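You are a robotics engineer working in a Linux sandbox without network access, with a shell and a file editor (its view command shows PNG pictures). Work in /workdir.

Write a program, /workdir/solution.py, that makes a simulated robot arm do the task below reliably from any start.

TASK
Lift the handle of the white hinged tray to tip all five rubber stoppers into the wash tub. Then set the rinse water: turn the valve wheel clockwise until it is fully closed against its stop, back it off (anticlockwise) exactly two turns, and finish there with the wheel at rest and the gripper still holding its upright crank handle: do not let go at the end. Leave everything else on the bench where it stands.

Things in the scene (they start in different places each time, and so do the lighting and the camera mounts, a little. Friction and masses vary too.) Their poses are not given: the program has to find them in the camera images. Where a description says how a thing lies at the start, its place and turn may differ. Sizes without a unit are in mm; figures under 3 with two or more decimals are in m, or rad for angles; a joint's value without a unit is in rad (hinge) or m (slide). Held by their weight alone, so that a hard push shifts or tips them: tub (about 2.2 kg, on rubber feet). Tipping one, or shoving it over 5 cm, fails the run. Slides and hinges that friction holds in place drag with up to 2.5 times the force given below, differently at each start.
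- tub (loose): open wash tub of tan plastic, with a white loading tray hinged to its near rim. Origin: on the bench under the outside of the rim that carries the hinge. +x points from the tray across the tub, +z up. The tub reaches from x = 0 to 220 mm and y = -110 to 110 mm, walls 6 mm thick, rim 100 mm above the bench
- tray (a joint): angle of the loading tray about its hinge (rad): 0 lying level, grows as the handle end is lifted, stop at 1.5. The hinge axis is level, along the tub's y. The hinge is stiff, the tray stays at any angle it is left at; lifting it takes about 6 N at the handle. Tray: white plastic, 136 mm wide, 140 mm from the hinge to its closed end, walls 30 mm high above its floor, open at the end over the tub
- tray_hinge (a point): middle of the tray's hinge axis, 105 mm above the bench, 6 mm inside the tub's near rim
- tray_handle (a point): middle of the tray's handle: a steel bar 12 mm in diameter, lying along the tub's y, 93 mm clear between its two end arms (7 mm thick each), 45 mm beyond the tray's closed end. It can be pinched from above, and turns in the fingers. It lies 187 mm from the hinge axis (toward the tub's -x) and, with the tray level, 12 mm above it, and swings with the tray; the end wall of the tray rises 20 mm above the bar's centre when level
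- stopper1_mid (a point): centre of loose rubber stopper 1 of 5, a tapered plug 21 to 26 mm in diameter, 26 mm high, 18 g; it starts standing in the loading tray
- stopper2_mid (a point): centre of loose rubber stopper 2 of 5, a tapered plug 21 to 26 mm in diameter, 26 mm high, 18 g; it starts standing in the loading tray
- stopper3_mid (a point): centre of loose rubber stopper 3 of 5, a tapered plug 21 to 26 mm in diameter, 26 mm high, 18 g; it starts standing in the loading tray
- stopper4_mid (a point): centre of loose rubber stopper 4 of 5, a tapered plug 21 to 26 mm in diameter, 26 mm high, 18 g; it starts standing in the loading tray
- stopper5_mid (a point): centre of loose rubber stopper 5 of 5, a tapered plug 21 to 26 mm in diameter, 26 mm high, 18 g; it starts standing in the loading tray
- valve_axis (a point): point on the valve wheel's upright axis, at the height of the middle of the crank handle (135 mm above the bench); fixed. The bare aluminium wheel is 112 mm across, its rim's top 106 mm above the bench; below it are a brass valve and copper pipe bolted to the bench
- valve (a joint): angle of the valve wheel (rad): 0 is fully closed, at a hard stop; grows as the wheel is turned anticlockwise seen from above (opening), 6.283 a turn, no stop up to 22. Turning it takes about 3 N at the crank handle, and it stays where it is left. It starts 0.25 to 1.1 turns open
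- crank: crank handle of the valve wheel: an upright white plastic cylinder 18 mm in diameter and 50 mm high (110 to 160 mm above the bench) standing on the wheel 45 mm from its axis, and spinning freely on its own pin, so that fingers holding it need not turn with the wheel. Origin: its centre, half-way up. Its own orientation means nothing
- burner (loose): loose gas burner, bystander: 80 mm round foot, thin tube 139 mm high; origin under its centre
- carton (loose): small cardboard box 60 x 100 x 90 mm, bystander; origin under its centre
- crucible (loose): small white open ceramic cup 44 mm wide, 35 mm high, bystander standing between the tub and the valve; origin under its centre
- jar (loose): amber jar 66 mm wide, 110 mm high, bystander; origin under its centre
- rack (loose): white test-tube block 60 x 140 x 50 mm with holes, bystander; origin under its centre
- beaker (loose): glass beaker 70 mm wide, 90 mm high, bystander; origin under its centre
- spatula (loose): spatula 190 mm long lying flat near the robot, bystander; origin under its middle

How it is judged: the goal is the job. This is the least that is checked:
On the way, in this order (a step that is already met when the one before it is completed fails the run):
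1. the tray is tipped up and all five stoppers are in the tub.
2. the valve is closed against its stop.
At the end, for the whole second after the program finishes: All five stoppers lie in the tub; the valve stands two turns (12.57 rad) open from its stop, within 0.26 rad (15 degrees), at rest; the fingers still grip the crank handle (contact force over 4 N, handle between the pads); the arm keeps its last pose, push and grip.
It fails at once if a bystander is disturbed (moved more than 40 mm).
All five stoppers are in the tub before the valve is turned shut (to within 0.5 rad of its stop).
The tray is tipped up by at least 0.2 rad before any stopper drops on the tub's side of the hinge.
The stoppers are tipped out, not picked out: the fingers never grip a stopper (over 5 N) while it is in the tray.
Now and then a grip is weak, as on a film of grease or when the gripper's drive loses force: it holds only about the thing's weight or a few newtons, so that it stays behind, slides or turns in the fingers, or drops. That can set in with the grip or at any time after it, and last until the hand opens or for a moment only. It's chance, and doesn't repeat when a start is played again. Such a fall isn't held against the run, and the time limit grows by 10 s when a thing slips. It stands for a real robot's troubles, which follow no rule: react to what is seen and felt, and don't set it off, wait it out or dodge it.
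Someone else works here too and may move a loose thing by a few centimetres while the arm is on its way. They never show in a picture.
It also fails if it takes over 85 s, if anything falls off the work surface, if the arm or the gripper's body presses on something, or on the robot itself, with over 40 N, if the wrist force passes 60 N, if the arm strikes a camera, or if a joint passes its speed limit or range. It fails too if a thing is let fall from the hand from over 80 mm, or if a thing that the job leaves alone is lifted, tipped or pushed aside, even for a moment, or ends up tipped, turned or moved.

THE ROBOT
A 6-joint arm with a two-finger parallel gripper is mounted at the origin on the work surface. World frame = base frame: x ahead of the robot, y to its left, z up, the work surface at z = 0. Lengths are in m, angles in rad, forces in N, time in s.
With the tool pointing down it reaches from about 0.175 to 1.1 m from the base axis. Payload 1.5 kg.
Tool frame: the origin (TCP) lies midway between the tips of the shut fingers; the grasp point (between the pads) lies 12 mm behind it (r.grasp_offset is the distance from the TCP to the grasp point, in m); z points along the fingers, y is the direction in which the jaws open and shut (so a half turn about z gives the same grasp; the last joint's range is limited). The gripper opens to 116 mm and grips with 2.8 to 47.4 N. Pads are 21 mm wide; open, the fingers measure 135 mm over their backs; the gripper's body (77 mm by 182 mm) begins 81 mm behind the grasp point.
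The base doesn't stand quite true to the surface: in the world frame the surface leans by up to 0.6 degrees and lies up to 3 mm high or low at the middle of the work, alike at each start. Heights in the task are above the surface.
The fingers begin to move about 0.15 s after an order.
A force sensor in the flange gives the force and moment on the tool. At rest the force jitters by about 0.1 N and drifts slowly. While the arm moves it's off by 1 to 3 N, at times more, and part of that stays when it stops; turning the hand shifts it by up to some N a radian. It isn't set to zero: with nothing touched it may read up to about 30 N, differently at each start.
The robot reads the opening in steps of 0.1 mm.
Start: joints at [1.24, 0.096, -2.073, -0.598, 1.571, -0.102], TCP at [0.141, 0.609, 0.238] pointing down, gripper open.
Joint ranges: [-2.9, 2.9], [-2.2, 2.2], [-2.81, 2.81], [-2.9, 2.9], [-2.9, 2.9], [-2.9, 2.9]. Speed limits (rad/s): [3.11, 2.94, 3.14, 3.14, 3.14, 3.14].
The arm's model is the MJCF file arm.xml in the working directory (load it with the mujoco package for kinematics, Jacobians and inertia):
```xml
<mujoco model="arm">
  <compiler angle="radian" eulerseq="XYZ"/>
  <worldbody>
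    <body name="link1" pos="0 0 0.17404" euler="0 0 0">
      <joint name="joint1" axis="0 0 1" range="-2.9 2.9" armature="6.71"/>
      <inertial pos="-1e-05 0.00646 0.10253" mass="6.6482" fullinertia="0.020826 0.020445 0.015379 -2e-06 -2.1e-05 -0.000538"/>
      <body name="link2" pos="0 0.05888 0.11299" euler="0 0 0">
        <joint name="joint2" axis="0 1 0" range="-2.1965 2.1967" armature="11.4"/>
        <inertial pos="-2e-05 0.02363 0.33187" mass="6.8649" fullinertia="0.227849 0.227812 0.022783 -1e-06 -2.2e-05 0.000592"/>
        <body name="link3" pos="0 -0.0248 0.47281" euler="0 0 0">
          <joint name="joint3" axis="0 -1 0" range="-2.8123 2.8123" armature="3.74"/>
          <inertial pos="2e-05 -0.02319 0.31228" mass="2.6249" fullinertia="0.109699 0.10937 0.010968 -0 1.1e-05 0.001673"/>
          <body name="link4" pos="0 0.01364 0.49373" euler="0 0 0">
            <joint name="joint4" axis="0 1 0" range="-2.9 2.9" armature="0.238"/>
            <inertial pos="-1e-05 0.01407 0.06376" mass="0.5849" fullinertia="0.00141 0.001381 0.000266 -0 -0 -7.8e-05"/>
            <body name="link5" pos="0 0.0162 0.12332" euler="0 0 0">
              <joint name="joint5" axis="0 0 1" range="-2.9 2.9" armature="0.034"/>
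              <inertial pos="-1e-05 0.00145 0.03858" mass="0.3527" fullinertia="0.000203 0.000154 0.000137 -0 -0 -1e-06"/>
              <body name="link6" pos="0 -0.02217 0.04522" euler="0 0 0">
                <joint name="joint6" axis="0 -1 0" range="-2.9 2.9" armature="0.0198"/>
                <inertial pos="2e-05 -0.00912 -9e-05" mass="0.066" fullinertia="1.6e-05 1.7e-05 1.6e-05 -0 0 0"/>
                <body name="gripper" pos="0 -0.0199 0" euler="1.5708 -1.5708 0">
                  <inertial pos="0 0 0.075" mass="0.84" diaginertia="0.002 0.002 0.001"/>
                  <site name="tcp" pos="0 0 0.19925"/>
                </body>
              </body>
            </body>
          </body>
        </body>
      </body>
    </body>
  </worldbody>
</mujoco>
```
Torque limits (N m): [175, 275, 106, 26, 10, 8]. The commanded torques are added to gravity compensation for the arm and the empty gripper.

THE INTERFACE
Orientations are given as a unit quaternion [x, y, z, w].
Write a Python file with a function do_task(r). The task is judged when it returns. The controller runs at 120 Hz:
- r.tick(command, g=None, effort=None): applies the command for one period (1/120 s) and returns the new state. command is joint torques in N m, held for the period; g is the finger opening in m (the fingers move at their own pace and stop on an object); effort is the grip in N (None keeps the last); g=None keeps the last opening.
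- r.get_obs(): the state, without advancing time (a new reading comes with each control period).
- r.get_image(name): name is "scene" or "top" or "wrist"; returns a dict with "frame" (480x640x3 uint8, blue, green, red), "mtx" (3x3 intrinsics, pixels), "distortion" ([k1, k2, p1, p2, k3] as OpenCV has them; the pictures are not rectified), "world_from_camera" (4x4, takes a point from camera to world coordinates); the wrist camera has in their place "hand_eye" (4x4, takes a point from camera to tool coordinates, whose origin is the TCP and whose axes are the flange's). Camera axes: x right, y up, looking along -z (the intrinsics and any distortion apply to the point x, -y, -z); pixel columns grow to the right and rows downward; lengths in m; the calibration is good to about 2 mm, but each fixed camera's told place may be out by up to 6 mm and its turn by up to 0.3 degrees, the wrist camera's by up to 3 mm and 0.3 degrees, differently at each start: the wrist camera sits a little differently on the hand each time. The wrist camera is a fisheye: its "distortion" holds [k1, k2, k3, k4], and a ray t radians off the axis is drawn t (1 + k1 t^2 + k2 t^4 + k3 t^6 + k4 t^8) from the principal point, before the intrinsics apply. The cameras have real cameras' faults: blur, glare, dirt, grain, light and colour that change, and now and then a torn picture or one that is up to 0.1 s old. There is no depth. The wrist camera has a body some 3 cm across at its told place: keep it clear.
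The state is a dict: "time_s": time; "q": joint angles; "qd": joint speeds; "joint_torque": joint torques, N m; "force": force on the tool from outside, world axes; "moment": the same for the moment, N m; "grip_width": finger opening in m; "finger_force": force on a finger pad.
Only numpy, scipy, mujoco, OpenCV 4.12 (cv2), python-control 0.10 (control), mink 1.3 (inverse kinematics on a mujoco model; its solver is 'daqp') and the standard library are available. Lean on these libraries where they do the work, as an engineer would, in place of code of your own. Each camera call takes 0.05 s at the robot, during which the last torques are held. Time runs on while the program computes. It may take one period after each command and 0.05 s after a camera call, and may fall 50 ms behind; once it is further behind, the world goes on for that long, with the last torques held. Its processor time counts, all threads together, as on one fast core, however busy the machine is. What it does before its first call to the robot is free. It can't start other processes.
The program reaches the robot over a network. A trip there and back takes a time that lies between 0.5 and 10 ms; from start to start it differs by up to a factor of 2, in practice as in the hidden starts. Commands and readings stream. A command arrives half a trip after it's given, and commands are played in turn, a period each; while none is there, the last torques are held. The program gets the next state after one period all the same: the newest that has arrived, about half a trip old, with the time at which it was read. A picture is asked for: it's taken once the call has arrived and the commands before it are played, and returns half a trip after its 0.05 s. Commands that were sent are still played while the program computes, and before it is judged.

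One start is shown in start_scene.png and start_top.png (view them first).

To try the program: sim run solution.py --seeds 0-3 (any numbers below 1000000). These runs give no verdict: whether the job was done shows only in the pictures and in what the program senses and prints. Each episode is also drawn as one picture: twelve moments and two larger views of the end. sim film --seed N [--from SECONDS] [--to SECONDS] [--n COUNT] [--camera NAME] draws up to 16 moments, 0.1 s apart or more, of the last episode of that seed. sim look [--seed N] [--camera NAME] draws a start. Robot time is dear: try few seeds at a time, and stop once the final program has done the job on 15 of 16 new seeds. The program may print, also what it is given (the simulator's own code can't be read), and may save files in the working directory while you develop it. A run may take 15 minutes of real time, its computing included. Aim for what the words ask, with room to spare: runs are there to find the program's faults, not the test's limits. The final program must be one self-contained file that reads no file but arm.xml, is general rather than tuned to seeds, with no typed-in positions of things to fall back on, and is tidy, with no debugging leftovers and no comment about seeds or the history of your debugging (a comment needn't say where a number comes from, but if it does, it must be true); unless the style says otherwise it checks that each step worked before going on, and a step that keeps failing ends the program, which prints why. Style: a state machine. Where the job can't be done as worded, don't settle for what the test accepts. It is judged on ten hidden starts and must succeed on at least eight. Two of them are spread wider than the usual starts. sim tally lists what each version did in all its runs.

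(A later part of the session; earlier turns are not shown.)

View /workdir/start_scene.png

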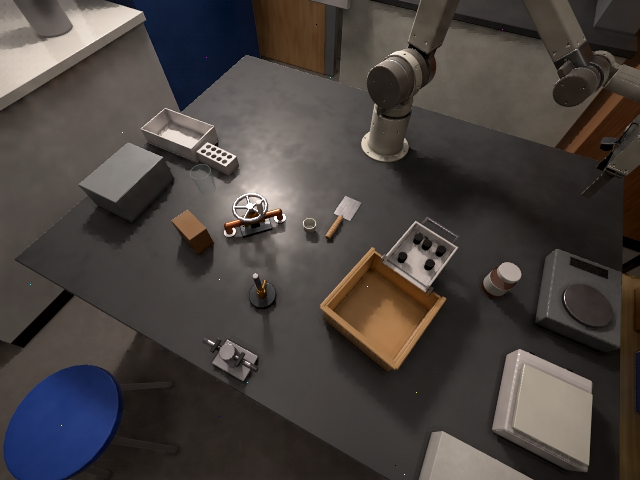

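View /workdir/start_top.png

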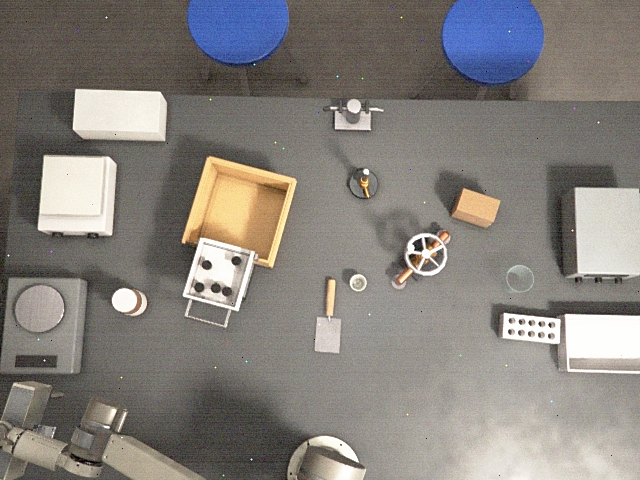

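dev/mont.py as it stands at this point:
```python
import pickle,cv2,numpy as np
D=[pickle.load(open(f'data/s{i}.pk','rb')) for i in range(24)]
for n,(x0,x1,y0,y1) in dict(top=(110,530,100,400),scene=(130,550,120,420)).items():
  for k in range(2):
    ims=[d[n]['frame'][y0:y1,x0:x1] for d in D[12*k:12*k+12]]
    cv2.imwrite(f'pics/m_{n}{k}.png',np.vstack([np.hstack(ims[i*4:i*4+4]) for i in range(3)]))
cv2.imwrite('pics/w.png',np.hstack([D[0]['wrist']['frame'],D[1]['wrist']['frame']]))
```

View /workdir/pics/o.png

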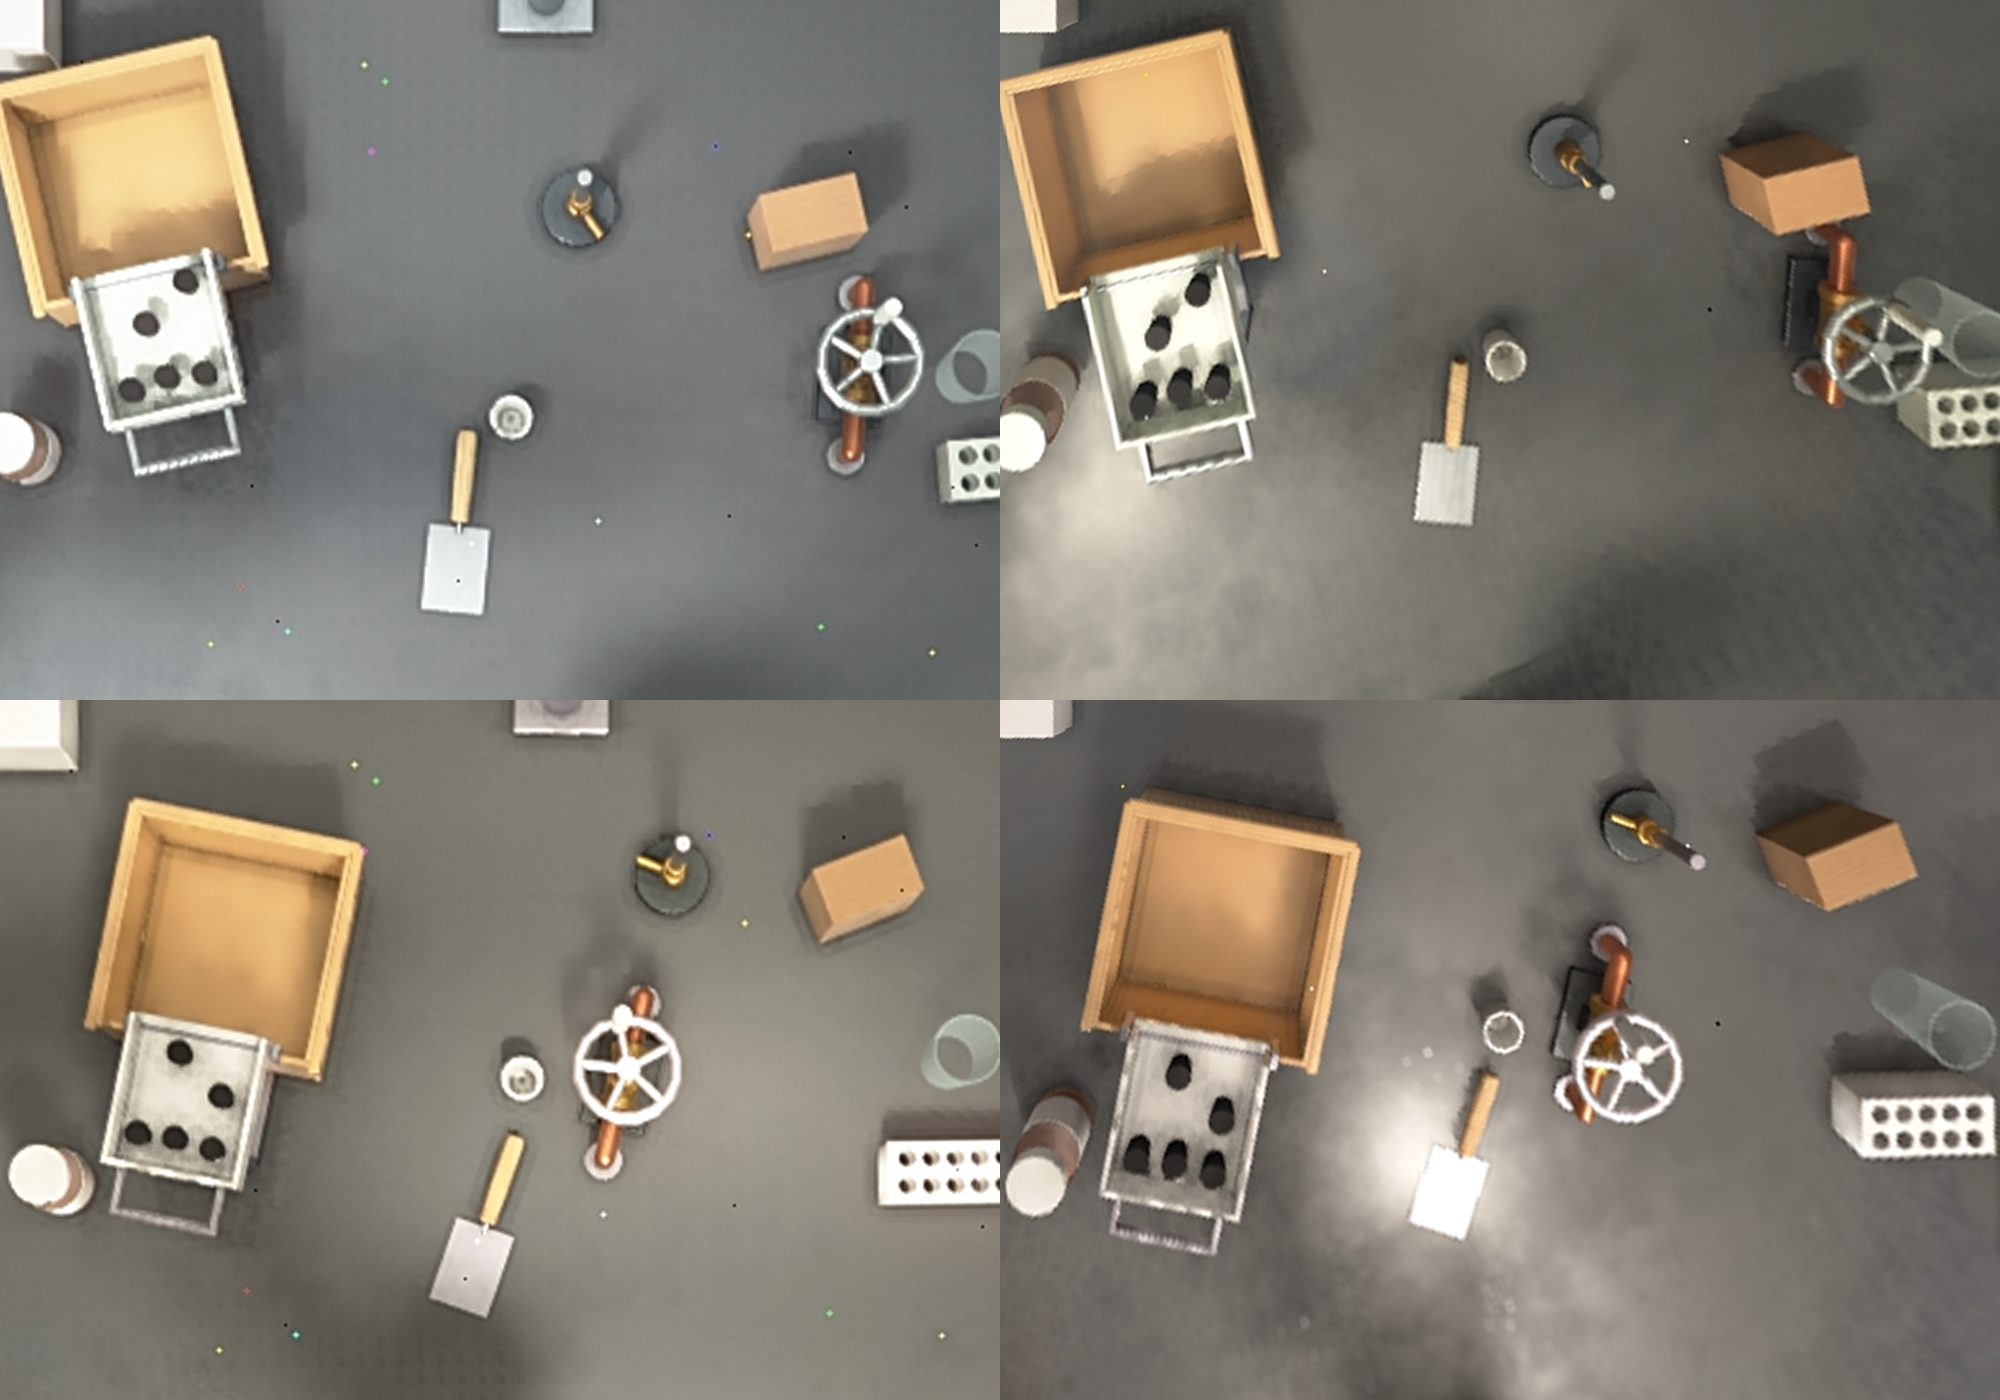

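```bash
cd /workdir; cat > dev/cap1.py <<'E'
import pickle, numpy as np, time, os, mujoco, mink
from scipy.spatial.transform import Rotation as Rot
DT=1/120
def down(yaw):
    c,s=np.cos(yaw),np.sin(yaw); return np.array([[c,s,0],[s,-c,0],[0,0,-1.]])
class Arm:
    def __init__(s,r):
        s.r=r; s.m=mujoco.MjModel.from_xml_path('arm.xml'); s.m.opt.gravity[:]=0; s.d=mujoco.MjData(s.m)
        s.cfg=mink.Configuration(s.m); s.task=mink.FrameTask('tcp','site',1.,1.)
        s.o=r.get_obs(); s.q=s.o['q'].copy(); s.v=np.zeros(6); s.cfg.update(s.q); s.I=np.zeros(6); s.log=[]
        s.p,R=s.fk(s.q); s.yaw=np.arctan2(R[1,0],R[0,0]); print(s.p,s.yaw,R)
    def fk(s,q):
        s.d.qpos[:]=q; mujoco.mj_kinematics(s.m,s.d); return s.d.site_xpos[0].copy(),s.d.site_xmat[0].reshape(3,3).copy()
    def step(s,p,yaw,g=None):
        s.p,s.yaw=p,yaw
        s.task.set_target(mink.SE3.from_rotation_and_translation(mink.SO3.from_matrix(down(yaw)),p))
        for _ in range(2): s.cfg.integrate_inplace(mink.solve_ik(s.cfg,[s.task],1.,'daqp',1e-9),1.)
        q=s.cfg.q; v=(q-s.q)/DT; a=np.clip((v-s.v)/DT,-8,8)
        e=s.q-s.o['q']; ed=s.v-s.o['qd']; s.q,s.v=q,v
        w=np.array([18,18,18,22,30,30.])
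        s.I+=e*w**3*.2*DT
        s.d.qpos[:]=s.o['q']; s.d.qvel[:]=v; s.d.qacc[:]=a+w*w*e+1.6*w*ed+s.I
        mujoco.mj_inverse(s.m,s.d); tau=s.d.qfrc_inverse.copy()
        o=s.r.tick(tau,g); s.log.append(np.r_[o['time_s'],o['q'],o['qd'],q,tau,o['joint_torque'],o['force'],o['grip_width']]); s.o=o
    def move(s,p,yaw,T,g=None):
        p0,y0=s.p,s.yaw; n=int(T/DT)
        for i in range(1,n+1):
            u=i/n; u=u**3*(10-15*u+6*u*u); s.step(p0+(np.array(p)-p0)*u,y0+(yaw-y0)*u,g)
        for i in range(50): s.step(s.p,s.yaw)
    def pic(s):
        q0=s.o['q']; t0=s.o['time_s']
        im=s.r.get_image('wrist'); s.o=s.r.get_obs(); im['tool']=s.fk(s.o['q']); print('pic',t0,s.o['time_s'],np.round(s.o['q']-q0,5),np.round(im['tool'][0]-s.p,4),np.round(s.q,2)); return im
def do_task(r):
    a=Arm(r); P=[]
    y=-0.2-np.pi/2
    a.move([.3,.45,.36],a.yaw,1.5)
    a.move([.45,.35,.36],y,3); P.append(a.pic()); P.append(a.pic());P.append(a.pic())
    a.move([.38,.33,.24],y,1.5,.05); P.append(a.pic())
    a.move([.372,.33,.16],y,1.5); P.append(a.pic())
    a.move([.38,.33,.27],y,1)
    a.move([.53,-.10,.27],y,2); P.append(a.pic())
    a.move([.53,-.11,.2],y,1); P.append(a.pic())
    for i in range(600):
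        t=i*DT; th=2*(t-.5*(1-np.exp(-2*t))); a.step(np.array([.53-.045+.045*np.cos(th),-.11+.045*np.sin(th),.2]),y)
    pickle.dump((P,np.array(a.log)),open('data/c1.pk','wb'))
E
python - <<'E'
import mujoco,numpy as np
m=mujoco.MjModel.from_xml_path('arm.xml');d=mujoco.MjData(m)
for q in([1.24, 0.096, -2.073, -0.598, 1.571, -0.102],[1.24, 0.096, -2.073, -0.598, 1.571, 0.398]):
  d.qpos[:]=q;mujoco.mj_forward(m,d);R=d.site_xmat[0].reshape(3,3);print(R.round(2),np.arctan2(R[1,0],R[0,0]))
M=np.zeros((6,6));mujoco.mj_fullM(m,d,M) if 0 else None
import mink;print(mujoco.__version__)
E
python -c "import matplotlib"
```

```text
[[ 0.23  0.97 -0.  ]
 [ 0.97 -0.23 -0.  ]
 [-0.   -0.   -1.  ]] 1.3419963263648356
[[ 0.67  0.75 -0.  ]
 [ 0.75 -0.67 -0.  ]
 [-0.   -0.   -1.  ]] 0.8419963205634643
3.10.0
```

```bash
cd /workdir; python - <<'E'
s=open('dev/cap1.py').read()
s=s.replace("y=-0.2-np.pi/2","y=-0.2+np.pi/2").replace("    a.move([.3,.45,.36],a.yaw,1.5)\n","").replace("[.45,.35,.36],y,3","[.47,.29,.33],y,2").replace("    a.move([.53,-.10,.27],y,2)","    y=-np.pi/2\n    a.move([.53,-.10,.27],y,3)")
open('dev/cap1.py','w').write(s)
E
sim run dev/cap1.py --seeds 3; python - <<'E'
import pickle,cv2,numpy as np,matplotlib.pyplot as plt
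P,L=pickle.load(open('data/c1.pk','rb'))
f=[P[i]['frame'] for i in (0,2,3,4,5,6)]
cv2.imwrite('pics/w.png',np.vstack([np.hstack(f[:3]),np.hstack(f[3:])]))
fig,ax=plt.subplots(6,3,figsize=(20,13))
t=L[:,0]
for j in range(6):
    ax[j,0].plot(t,1e3*(L[:,13+j]-L[:,1+j])); ax[j,1].plot(t,L[:,19+j]); ax[j,2].plot(L[:,7+j],L[:,19+j],'.',ms=2)
plt.tight_layout();plt.savefig('pics/p.png',dpi=90)
E
```

View /workdir/pics/w.png

View /workdir/pics/p.png

```text
seed 3: ran (19.15 s)
  peaks (forces smoothed over 0.04 s; joint_speed as a share of its limit): {'wrist_N': 1.27, 'joint_speed': 0.4}
  printed:
    [0.14101051 0.60839632 0.23767644] 1.3430003548207174 [[ 2.25830701e-01  9.74166412e-01 -5.43352735e-04]
     [ 9.74165280e-01 -2.25831274e-01 -1.49749729e-03]
     [-1.58151760e-03 -1.91134508e-04 -9.99998731e-01]]
    pic 2.4167 2.4667 [ 0.e+00 -0.e+00  1.e-05 -0.e+00  2.e-05  0.e+00] [ 0.0002 -0.0003  0.    ] [ 0.44 -0.17 -2.12 -0.38  1.57 -0.93]
    pic 2.4667 2.5167 [-1.e-05  2.e-05 -1.e-05  0.e+00 -1.e-05 -2.e-05] [ 0.0002 -0.0003  0.    ] [ 0.44 -0.17 -2.12 -0.38  1.57 -0.93]
    pic 2.5167 2.5667 [ 1.e-05 -2.e-05 -1.e-05 -1.e-05 -1.e-05  2.e-05] [ 0.0002 -0.0003  0.    ] [ 0.44 -0.17 -2.12 -0.38  1.57 -0.93]
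    pic 4.4833 4.5333 [-1.e-05 -1.e-05  2.e-05  1.e-05 -1.e-05 -2.e-05] [-0.0002 -0.     -0.0002] [ 0.59 -0.17 -2.33 -0.58  1.57 -0.78]
    pic 6.45 6.5 [-1.e-05  0.e+00 -0.e+00  1.e-05 -1.e-05  1.e-05] [-0.     -0.     -0.0001] [ 0.6  -0.03 -2.41 -0.81  1.57 -0.77]
    pic 11.3333 11.3833 [-0.e+00 -1.e-05  0.e+00  1.e-05 -1.e-05  1.e-05] [ 0.0001 -0.0001  0.    ] [-0.31 -0.13 -2.22 -0.52  1.57  1.27]
    pic 12.8 12.85 [ 2.e-05 -1.e-05  2.e-05 -0.e+00  1.e-05 -3.e-05] [ 0.0001 -0.     -0.0001] [-0.32 -0.02 -2.29 -0.7   1.57  1.25]
seed 3 drawn, picture: /workdir/pics/film_25_3.png
1 run
```

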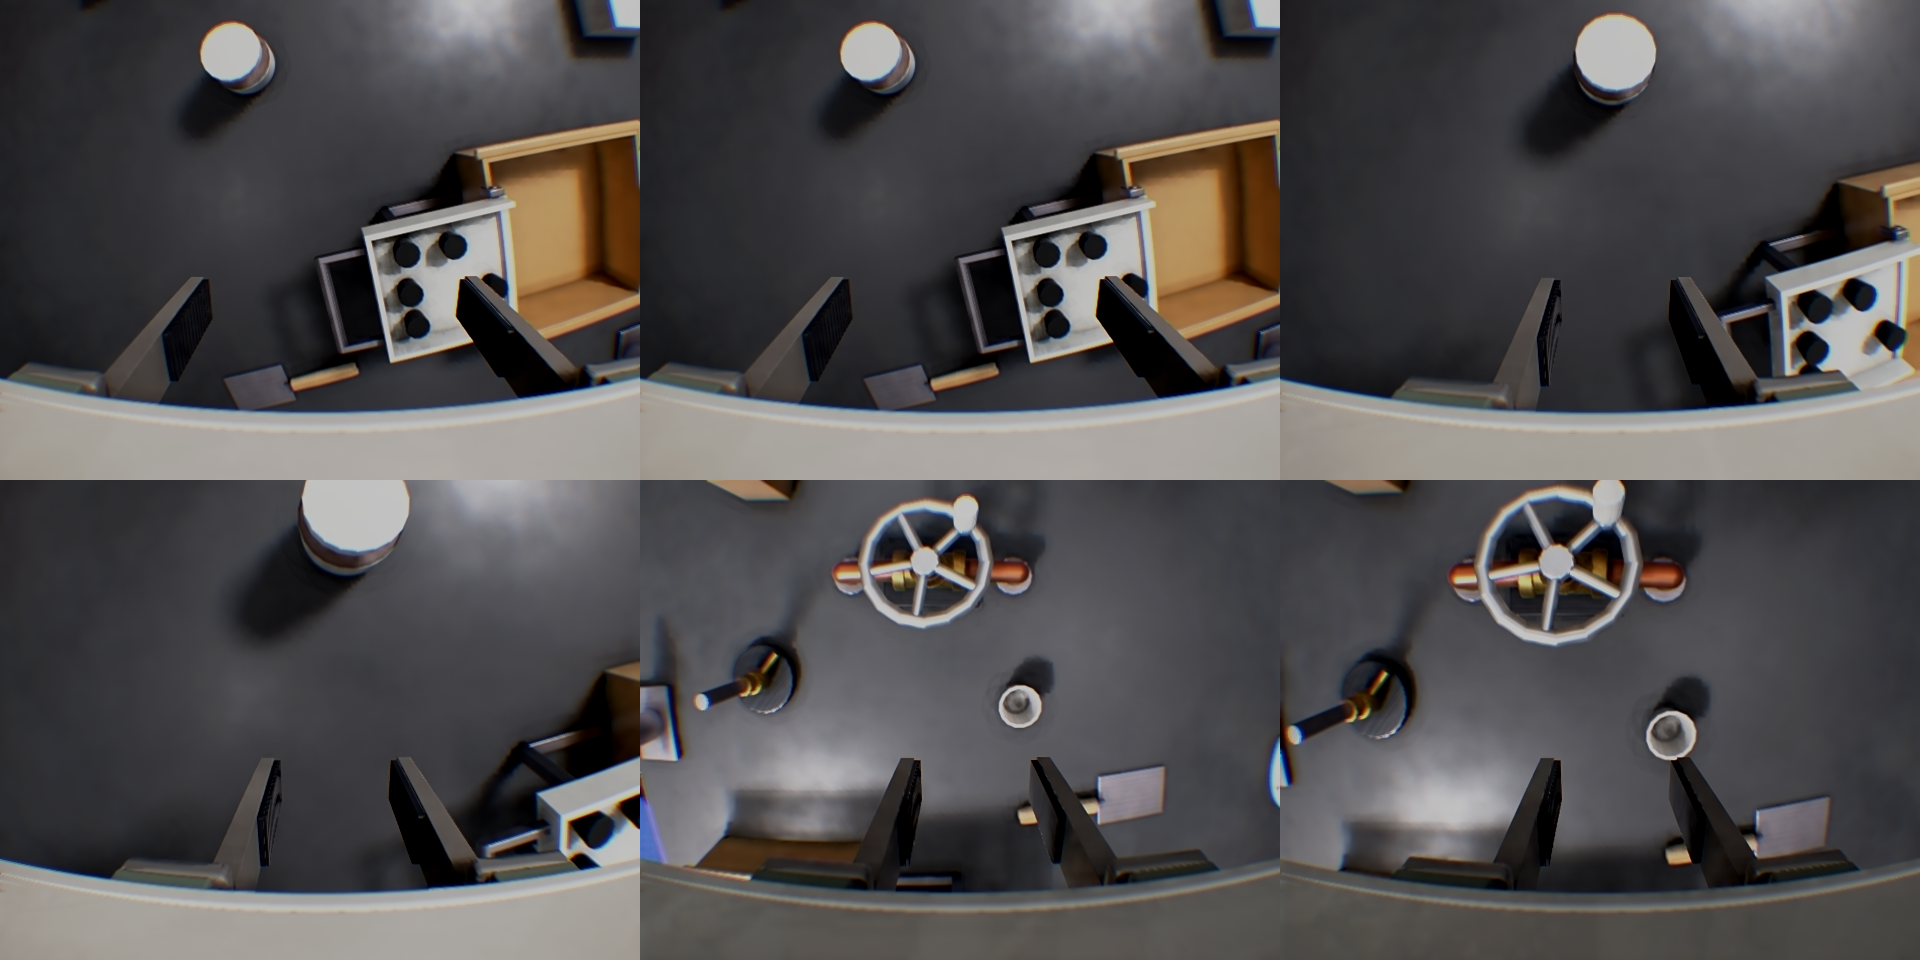

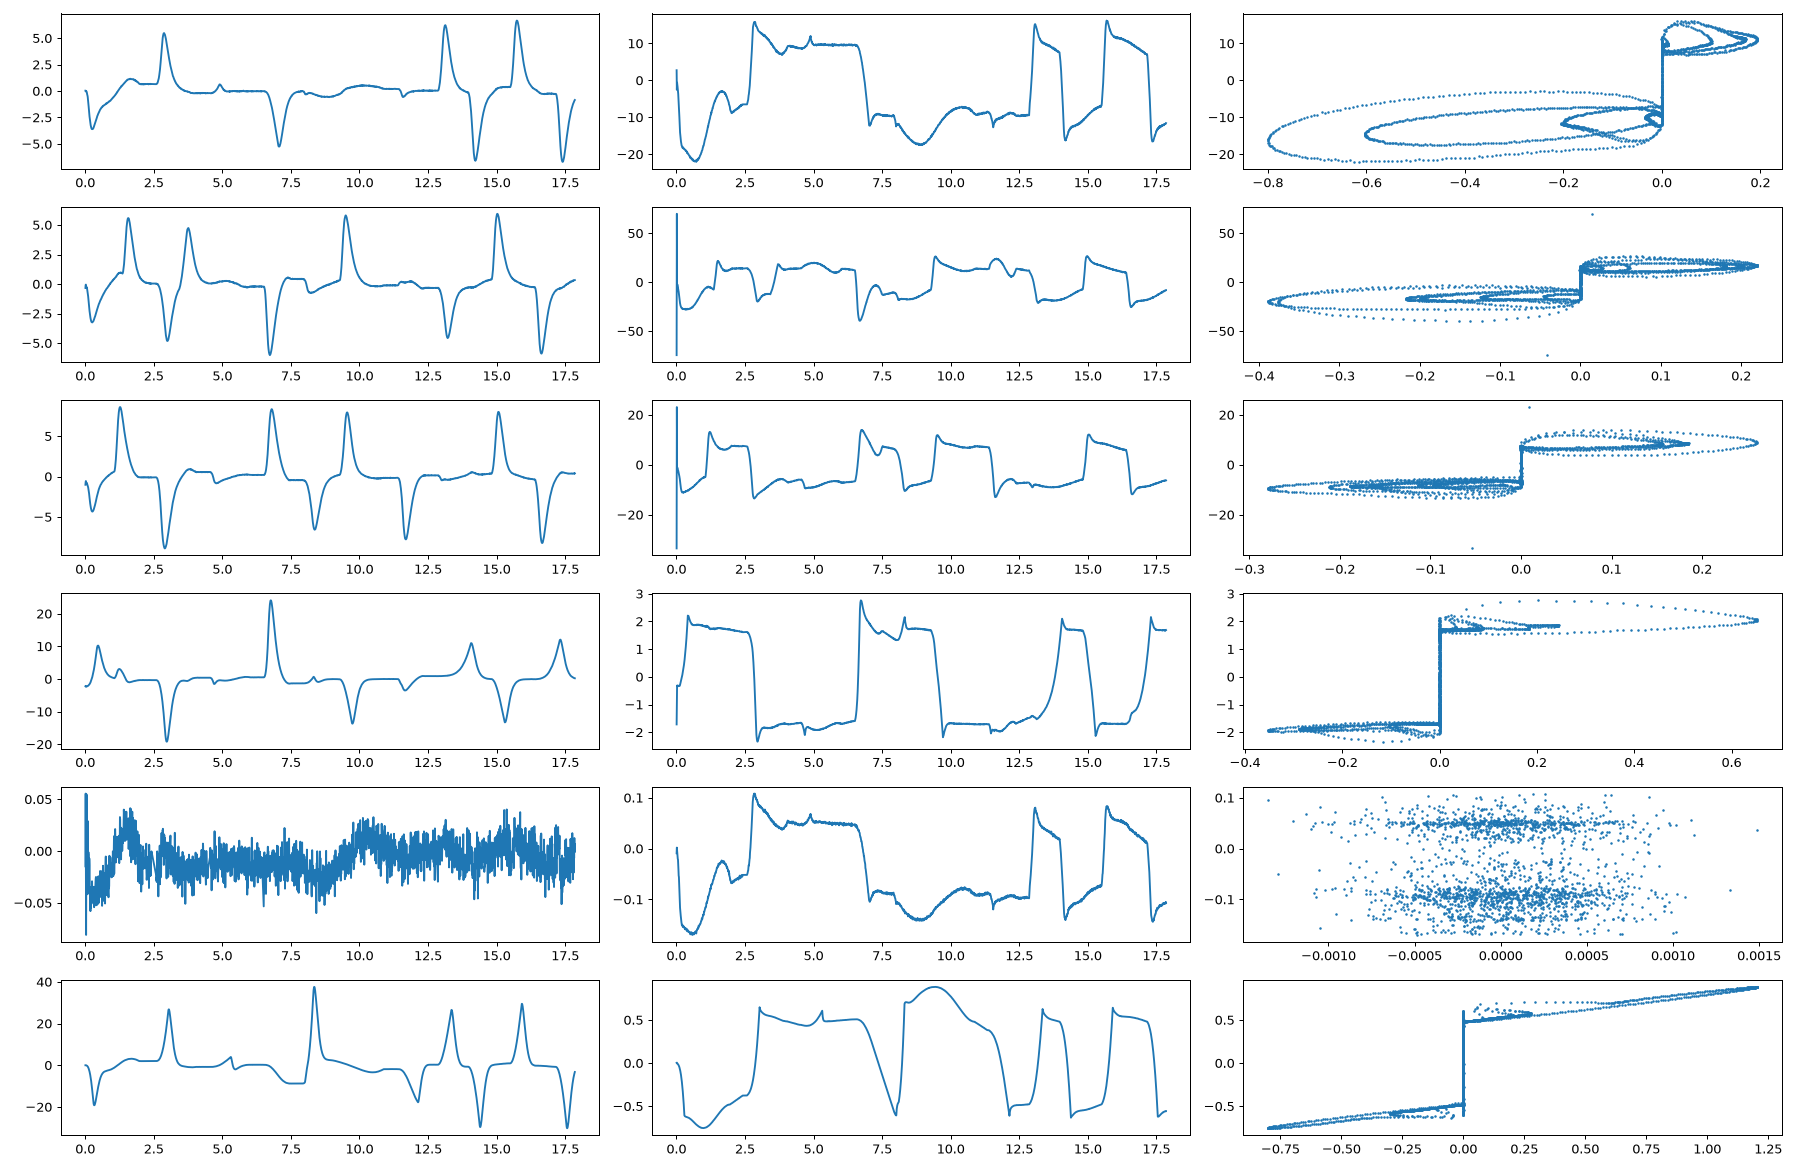

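```bash
cd /workdir; python - <<'E'
import pickle,cv2,numpy as np,matplotlib.pyplot as plt,mujoco
from scipy.signal import savgol_filter as sg
P,L=pickle.load(open('data/c1.pk','rb'))
m=mujoco.MjModel.from_xml_path('arm.xml');m.opt.gravity[:]=0;d=mujoco.MjData(m)
qd=L[:,7:13];qdd=sg(qd,5,2,deriv=1,delta=1/120,axis=0);ID=[];G=[]
for i in range(len(L)):
    d.qpos[:]=L[i,1:7];d.qvel[:]=qd[i];d.qacc[:]=qdd[i];mujoco.mj_inverse(m,d);ID.append(d.qfrc_inverse.copy())
ID=np.array(ID)
fig,ax=plt.subplots(3,3,figsize=(18,12));ax=ax.ravel()
for j in (0,1,2,3,5):
  for lag in (-1,0,1,2,3):
    tau=np.roll(L[:,19+j],lag);k=abs(qd[:,j])>.03;k[:10]=0
    A=np.c_[np.sign(qd[k,j]),qd[k,j],ID[k,j],np.ones(k.sum())];x=np.linalg.lstsq(A,tau[k],rcond=None)[0]
    print(j,lag,x.round(3),(A@x-tau[k]).std().round(3))
  ax[j].plot(qd[10:,j],(np.roll(L[:,19+j],1)-ID[:,j])[10:],'.',ms=2)
ax[6].plot(L[:,0],L[:,31:34]);ax[7].plot(L[:,0],L[:,34]);ax[4].plot(np.diff(L[:,0]).clip(0,.02))
plt.tight_layout();plt.savefig('pics/p.png',dpi=80)
a=cv2.resize(P[0]['frame'][110:380,300:640],None,fx=3,fy=3,interpolation=cv2.INTER_CUBIC)
b=cv2.resize(P[6]['frame'][0:203,160:410],None,fx=4,fy=4,interpolation=cv2.INTER_CUBIC)[:810]
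cv2.imwrite('pics/w.png',np.hstack([a,b]))
E
```

View /workdir/pics/w.png

View /workdir/pics/p.png

View /workdir/pics/film_25_3.png

```text
0 -1 [ 9.621e+00  7.913e+00  9.930e-01 -7.000e-03] 0.454
0 0 [9.64  8.101 0.989 0.012] 0.128
0 1 [9.639 8.331 0.984 0.043] 0.139
0 2 [9.633 8.573 0.977 0.076] 0.234
0 3 [9.622 8.826 0.968 0.109] 0.302
1 -1 [14.249 12.416  0.995 -0.057] 1.861
1 0 [1.4008e+01 1.4487e+01 1.0020e+00 7.0000e-03] 0.32
1 1 [13.923 15.794  0.998  0.017] 0.35
1 2 [13.829 17.139  0.989  0.028] 0.547
1 3 [13.714 18.577  0.976  0.04 ] 0.728
2 -1 [ 7.547  5.722  0.978 -0.008] 0.768
2 0 [7.455 6.675 0.996 0.013] 0.112
2 1 [7.435 7.176 0.996 0.018] 0.129
2 2 [7.401 7.756 0.989 0.021] 0.2
2 3 [7.35  8.434 0.976 0.022] 0.266
3 -1 [ 1.716  0.558  0.993 -0.   ] 0.013
3 0 [1.718 0.576 1.007 0.   ] 0.009
3 1 [1.719 0.595 1.006 0.   ] 0.019
3 2 [1.72e+00 6.14e-01 9.82e-01 1.00e-03] 0.039
3 3 [1.719e+00 6.400e-01 9.210e-01 1.000e-03] 0.062
5 -1 [4.850e-01 3.290e-01 1.124e+00 1.000e-03] 0.018
5 0 [ 0.488  0.327  1.112 -0.   ] 0.004
5 1 [ 0.49   0.326  1.037 -0.   ] 0.005
5 2 [ 0.491  0.326  0.878 -0.   ] 0.009
5 3 [ 0.491  0.326  0.653 -0.001] 0.014
```

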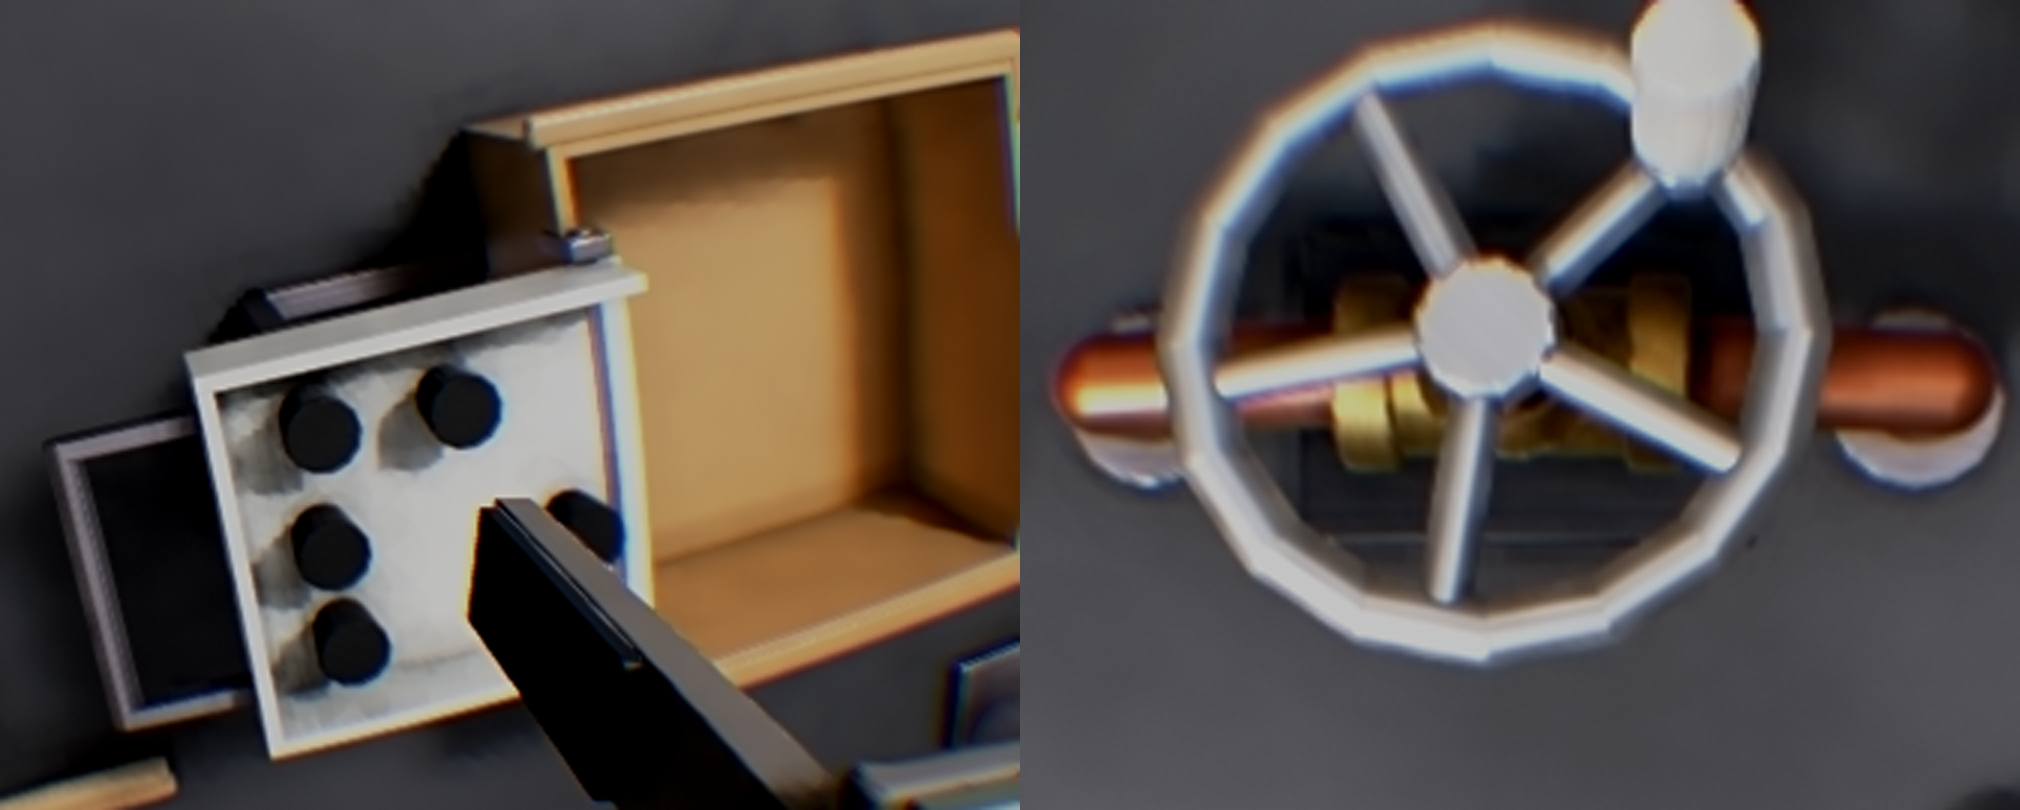

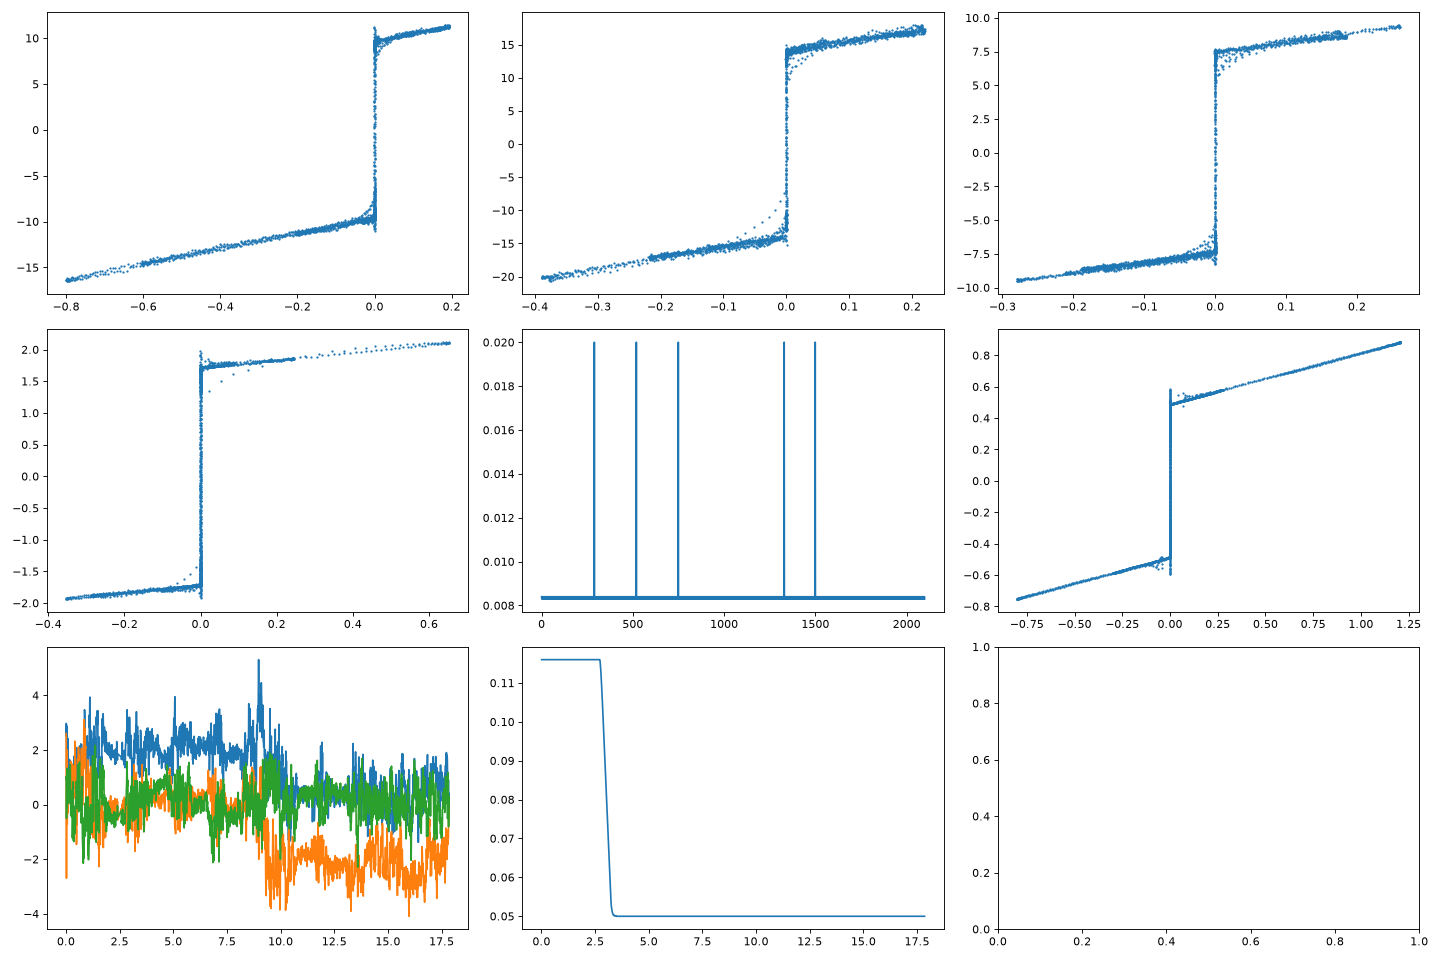

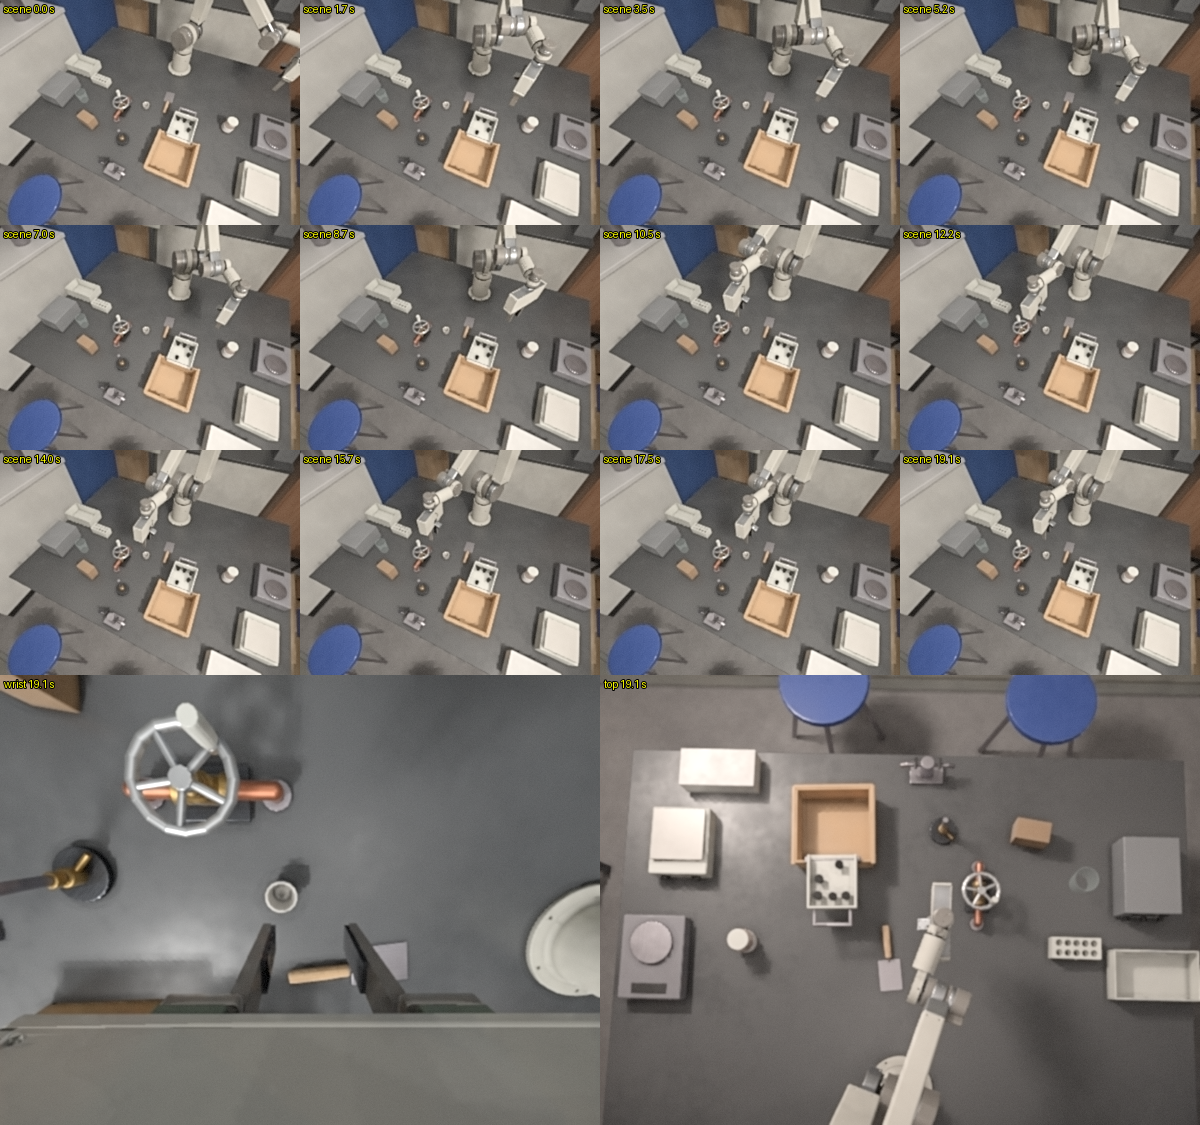

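```bash
cd /workdir; cat > dev/o2.py <<'E'
import pickle,cv2,numpy as np,matplotlib.pyplot as plt
P,L=pickle.load(open('data/c1.pk','rb'))
def proj(im,P):
    W=np.eye(4);W[:3,3],W[:3,:3]=im['tool'];T=np.linalg.inv(W@im['hand_eye']); p=(P@T[:3,:3].T+T[:3,3])*[1,-1,-1]
    r=np.linalg.norm(p[...,:2],axis=-1,keepdims=True);t=np.arctan2(r,p[...,2:]);K=np.array(im['mtx'])
    return p[...,:2]/r*t*(1+im['distortion'][0]*t*t)*[K[0,0],K[1,1]]+K[:2,2]
fig,ax=plt.subplots(2,2,figsize=(20,16));ax=ax.ravel()
for a,(i,z,e) in zip(ax,[(0,.137,(.36,.64,.1,.3)),(0,.1,(.36,.84,.05,.35)),(6,.101,(.48,.64,-.33,-.17)),(5,.101,(.48,.64,-.33,-.17))]):
    X,Y=np.meshgrid(np.arange(e[0],e[1],.0004),np.arange(e[2],e[3],.0004))
    o=cv2.remap(P[i]['frame'],proj(P[i],np.dstack([X,Y,X*0+z])).astype('f4'),None,cv2.INTER_CUBIC)
    a.imshow((o[...,::-1]/255)**.6,origin='lower',extent=np.array(e)*1000);a.minorticks_on();a.grid(alpha=.4)
plt.tight_layout();plt.savefig('pics/p.png',dpi=95)
E
python dev/o2.py
```

View /workdir/pics/p.png

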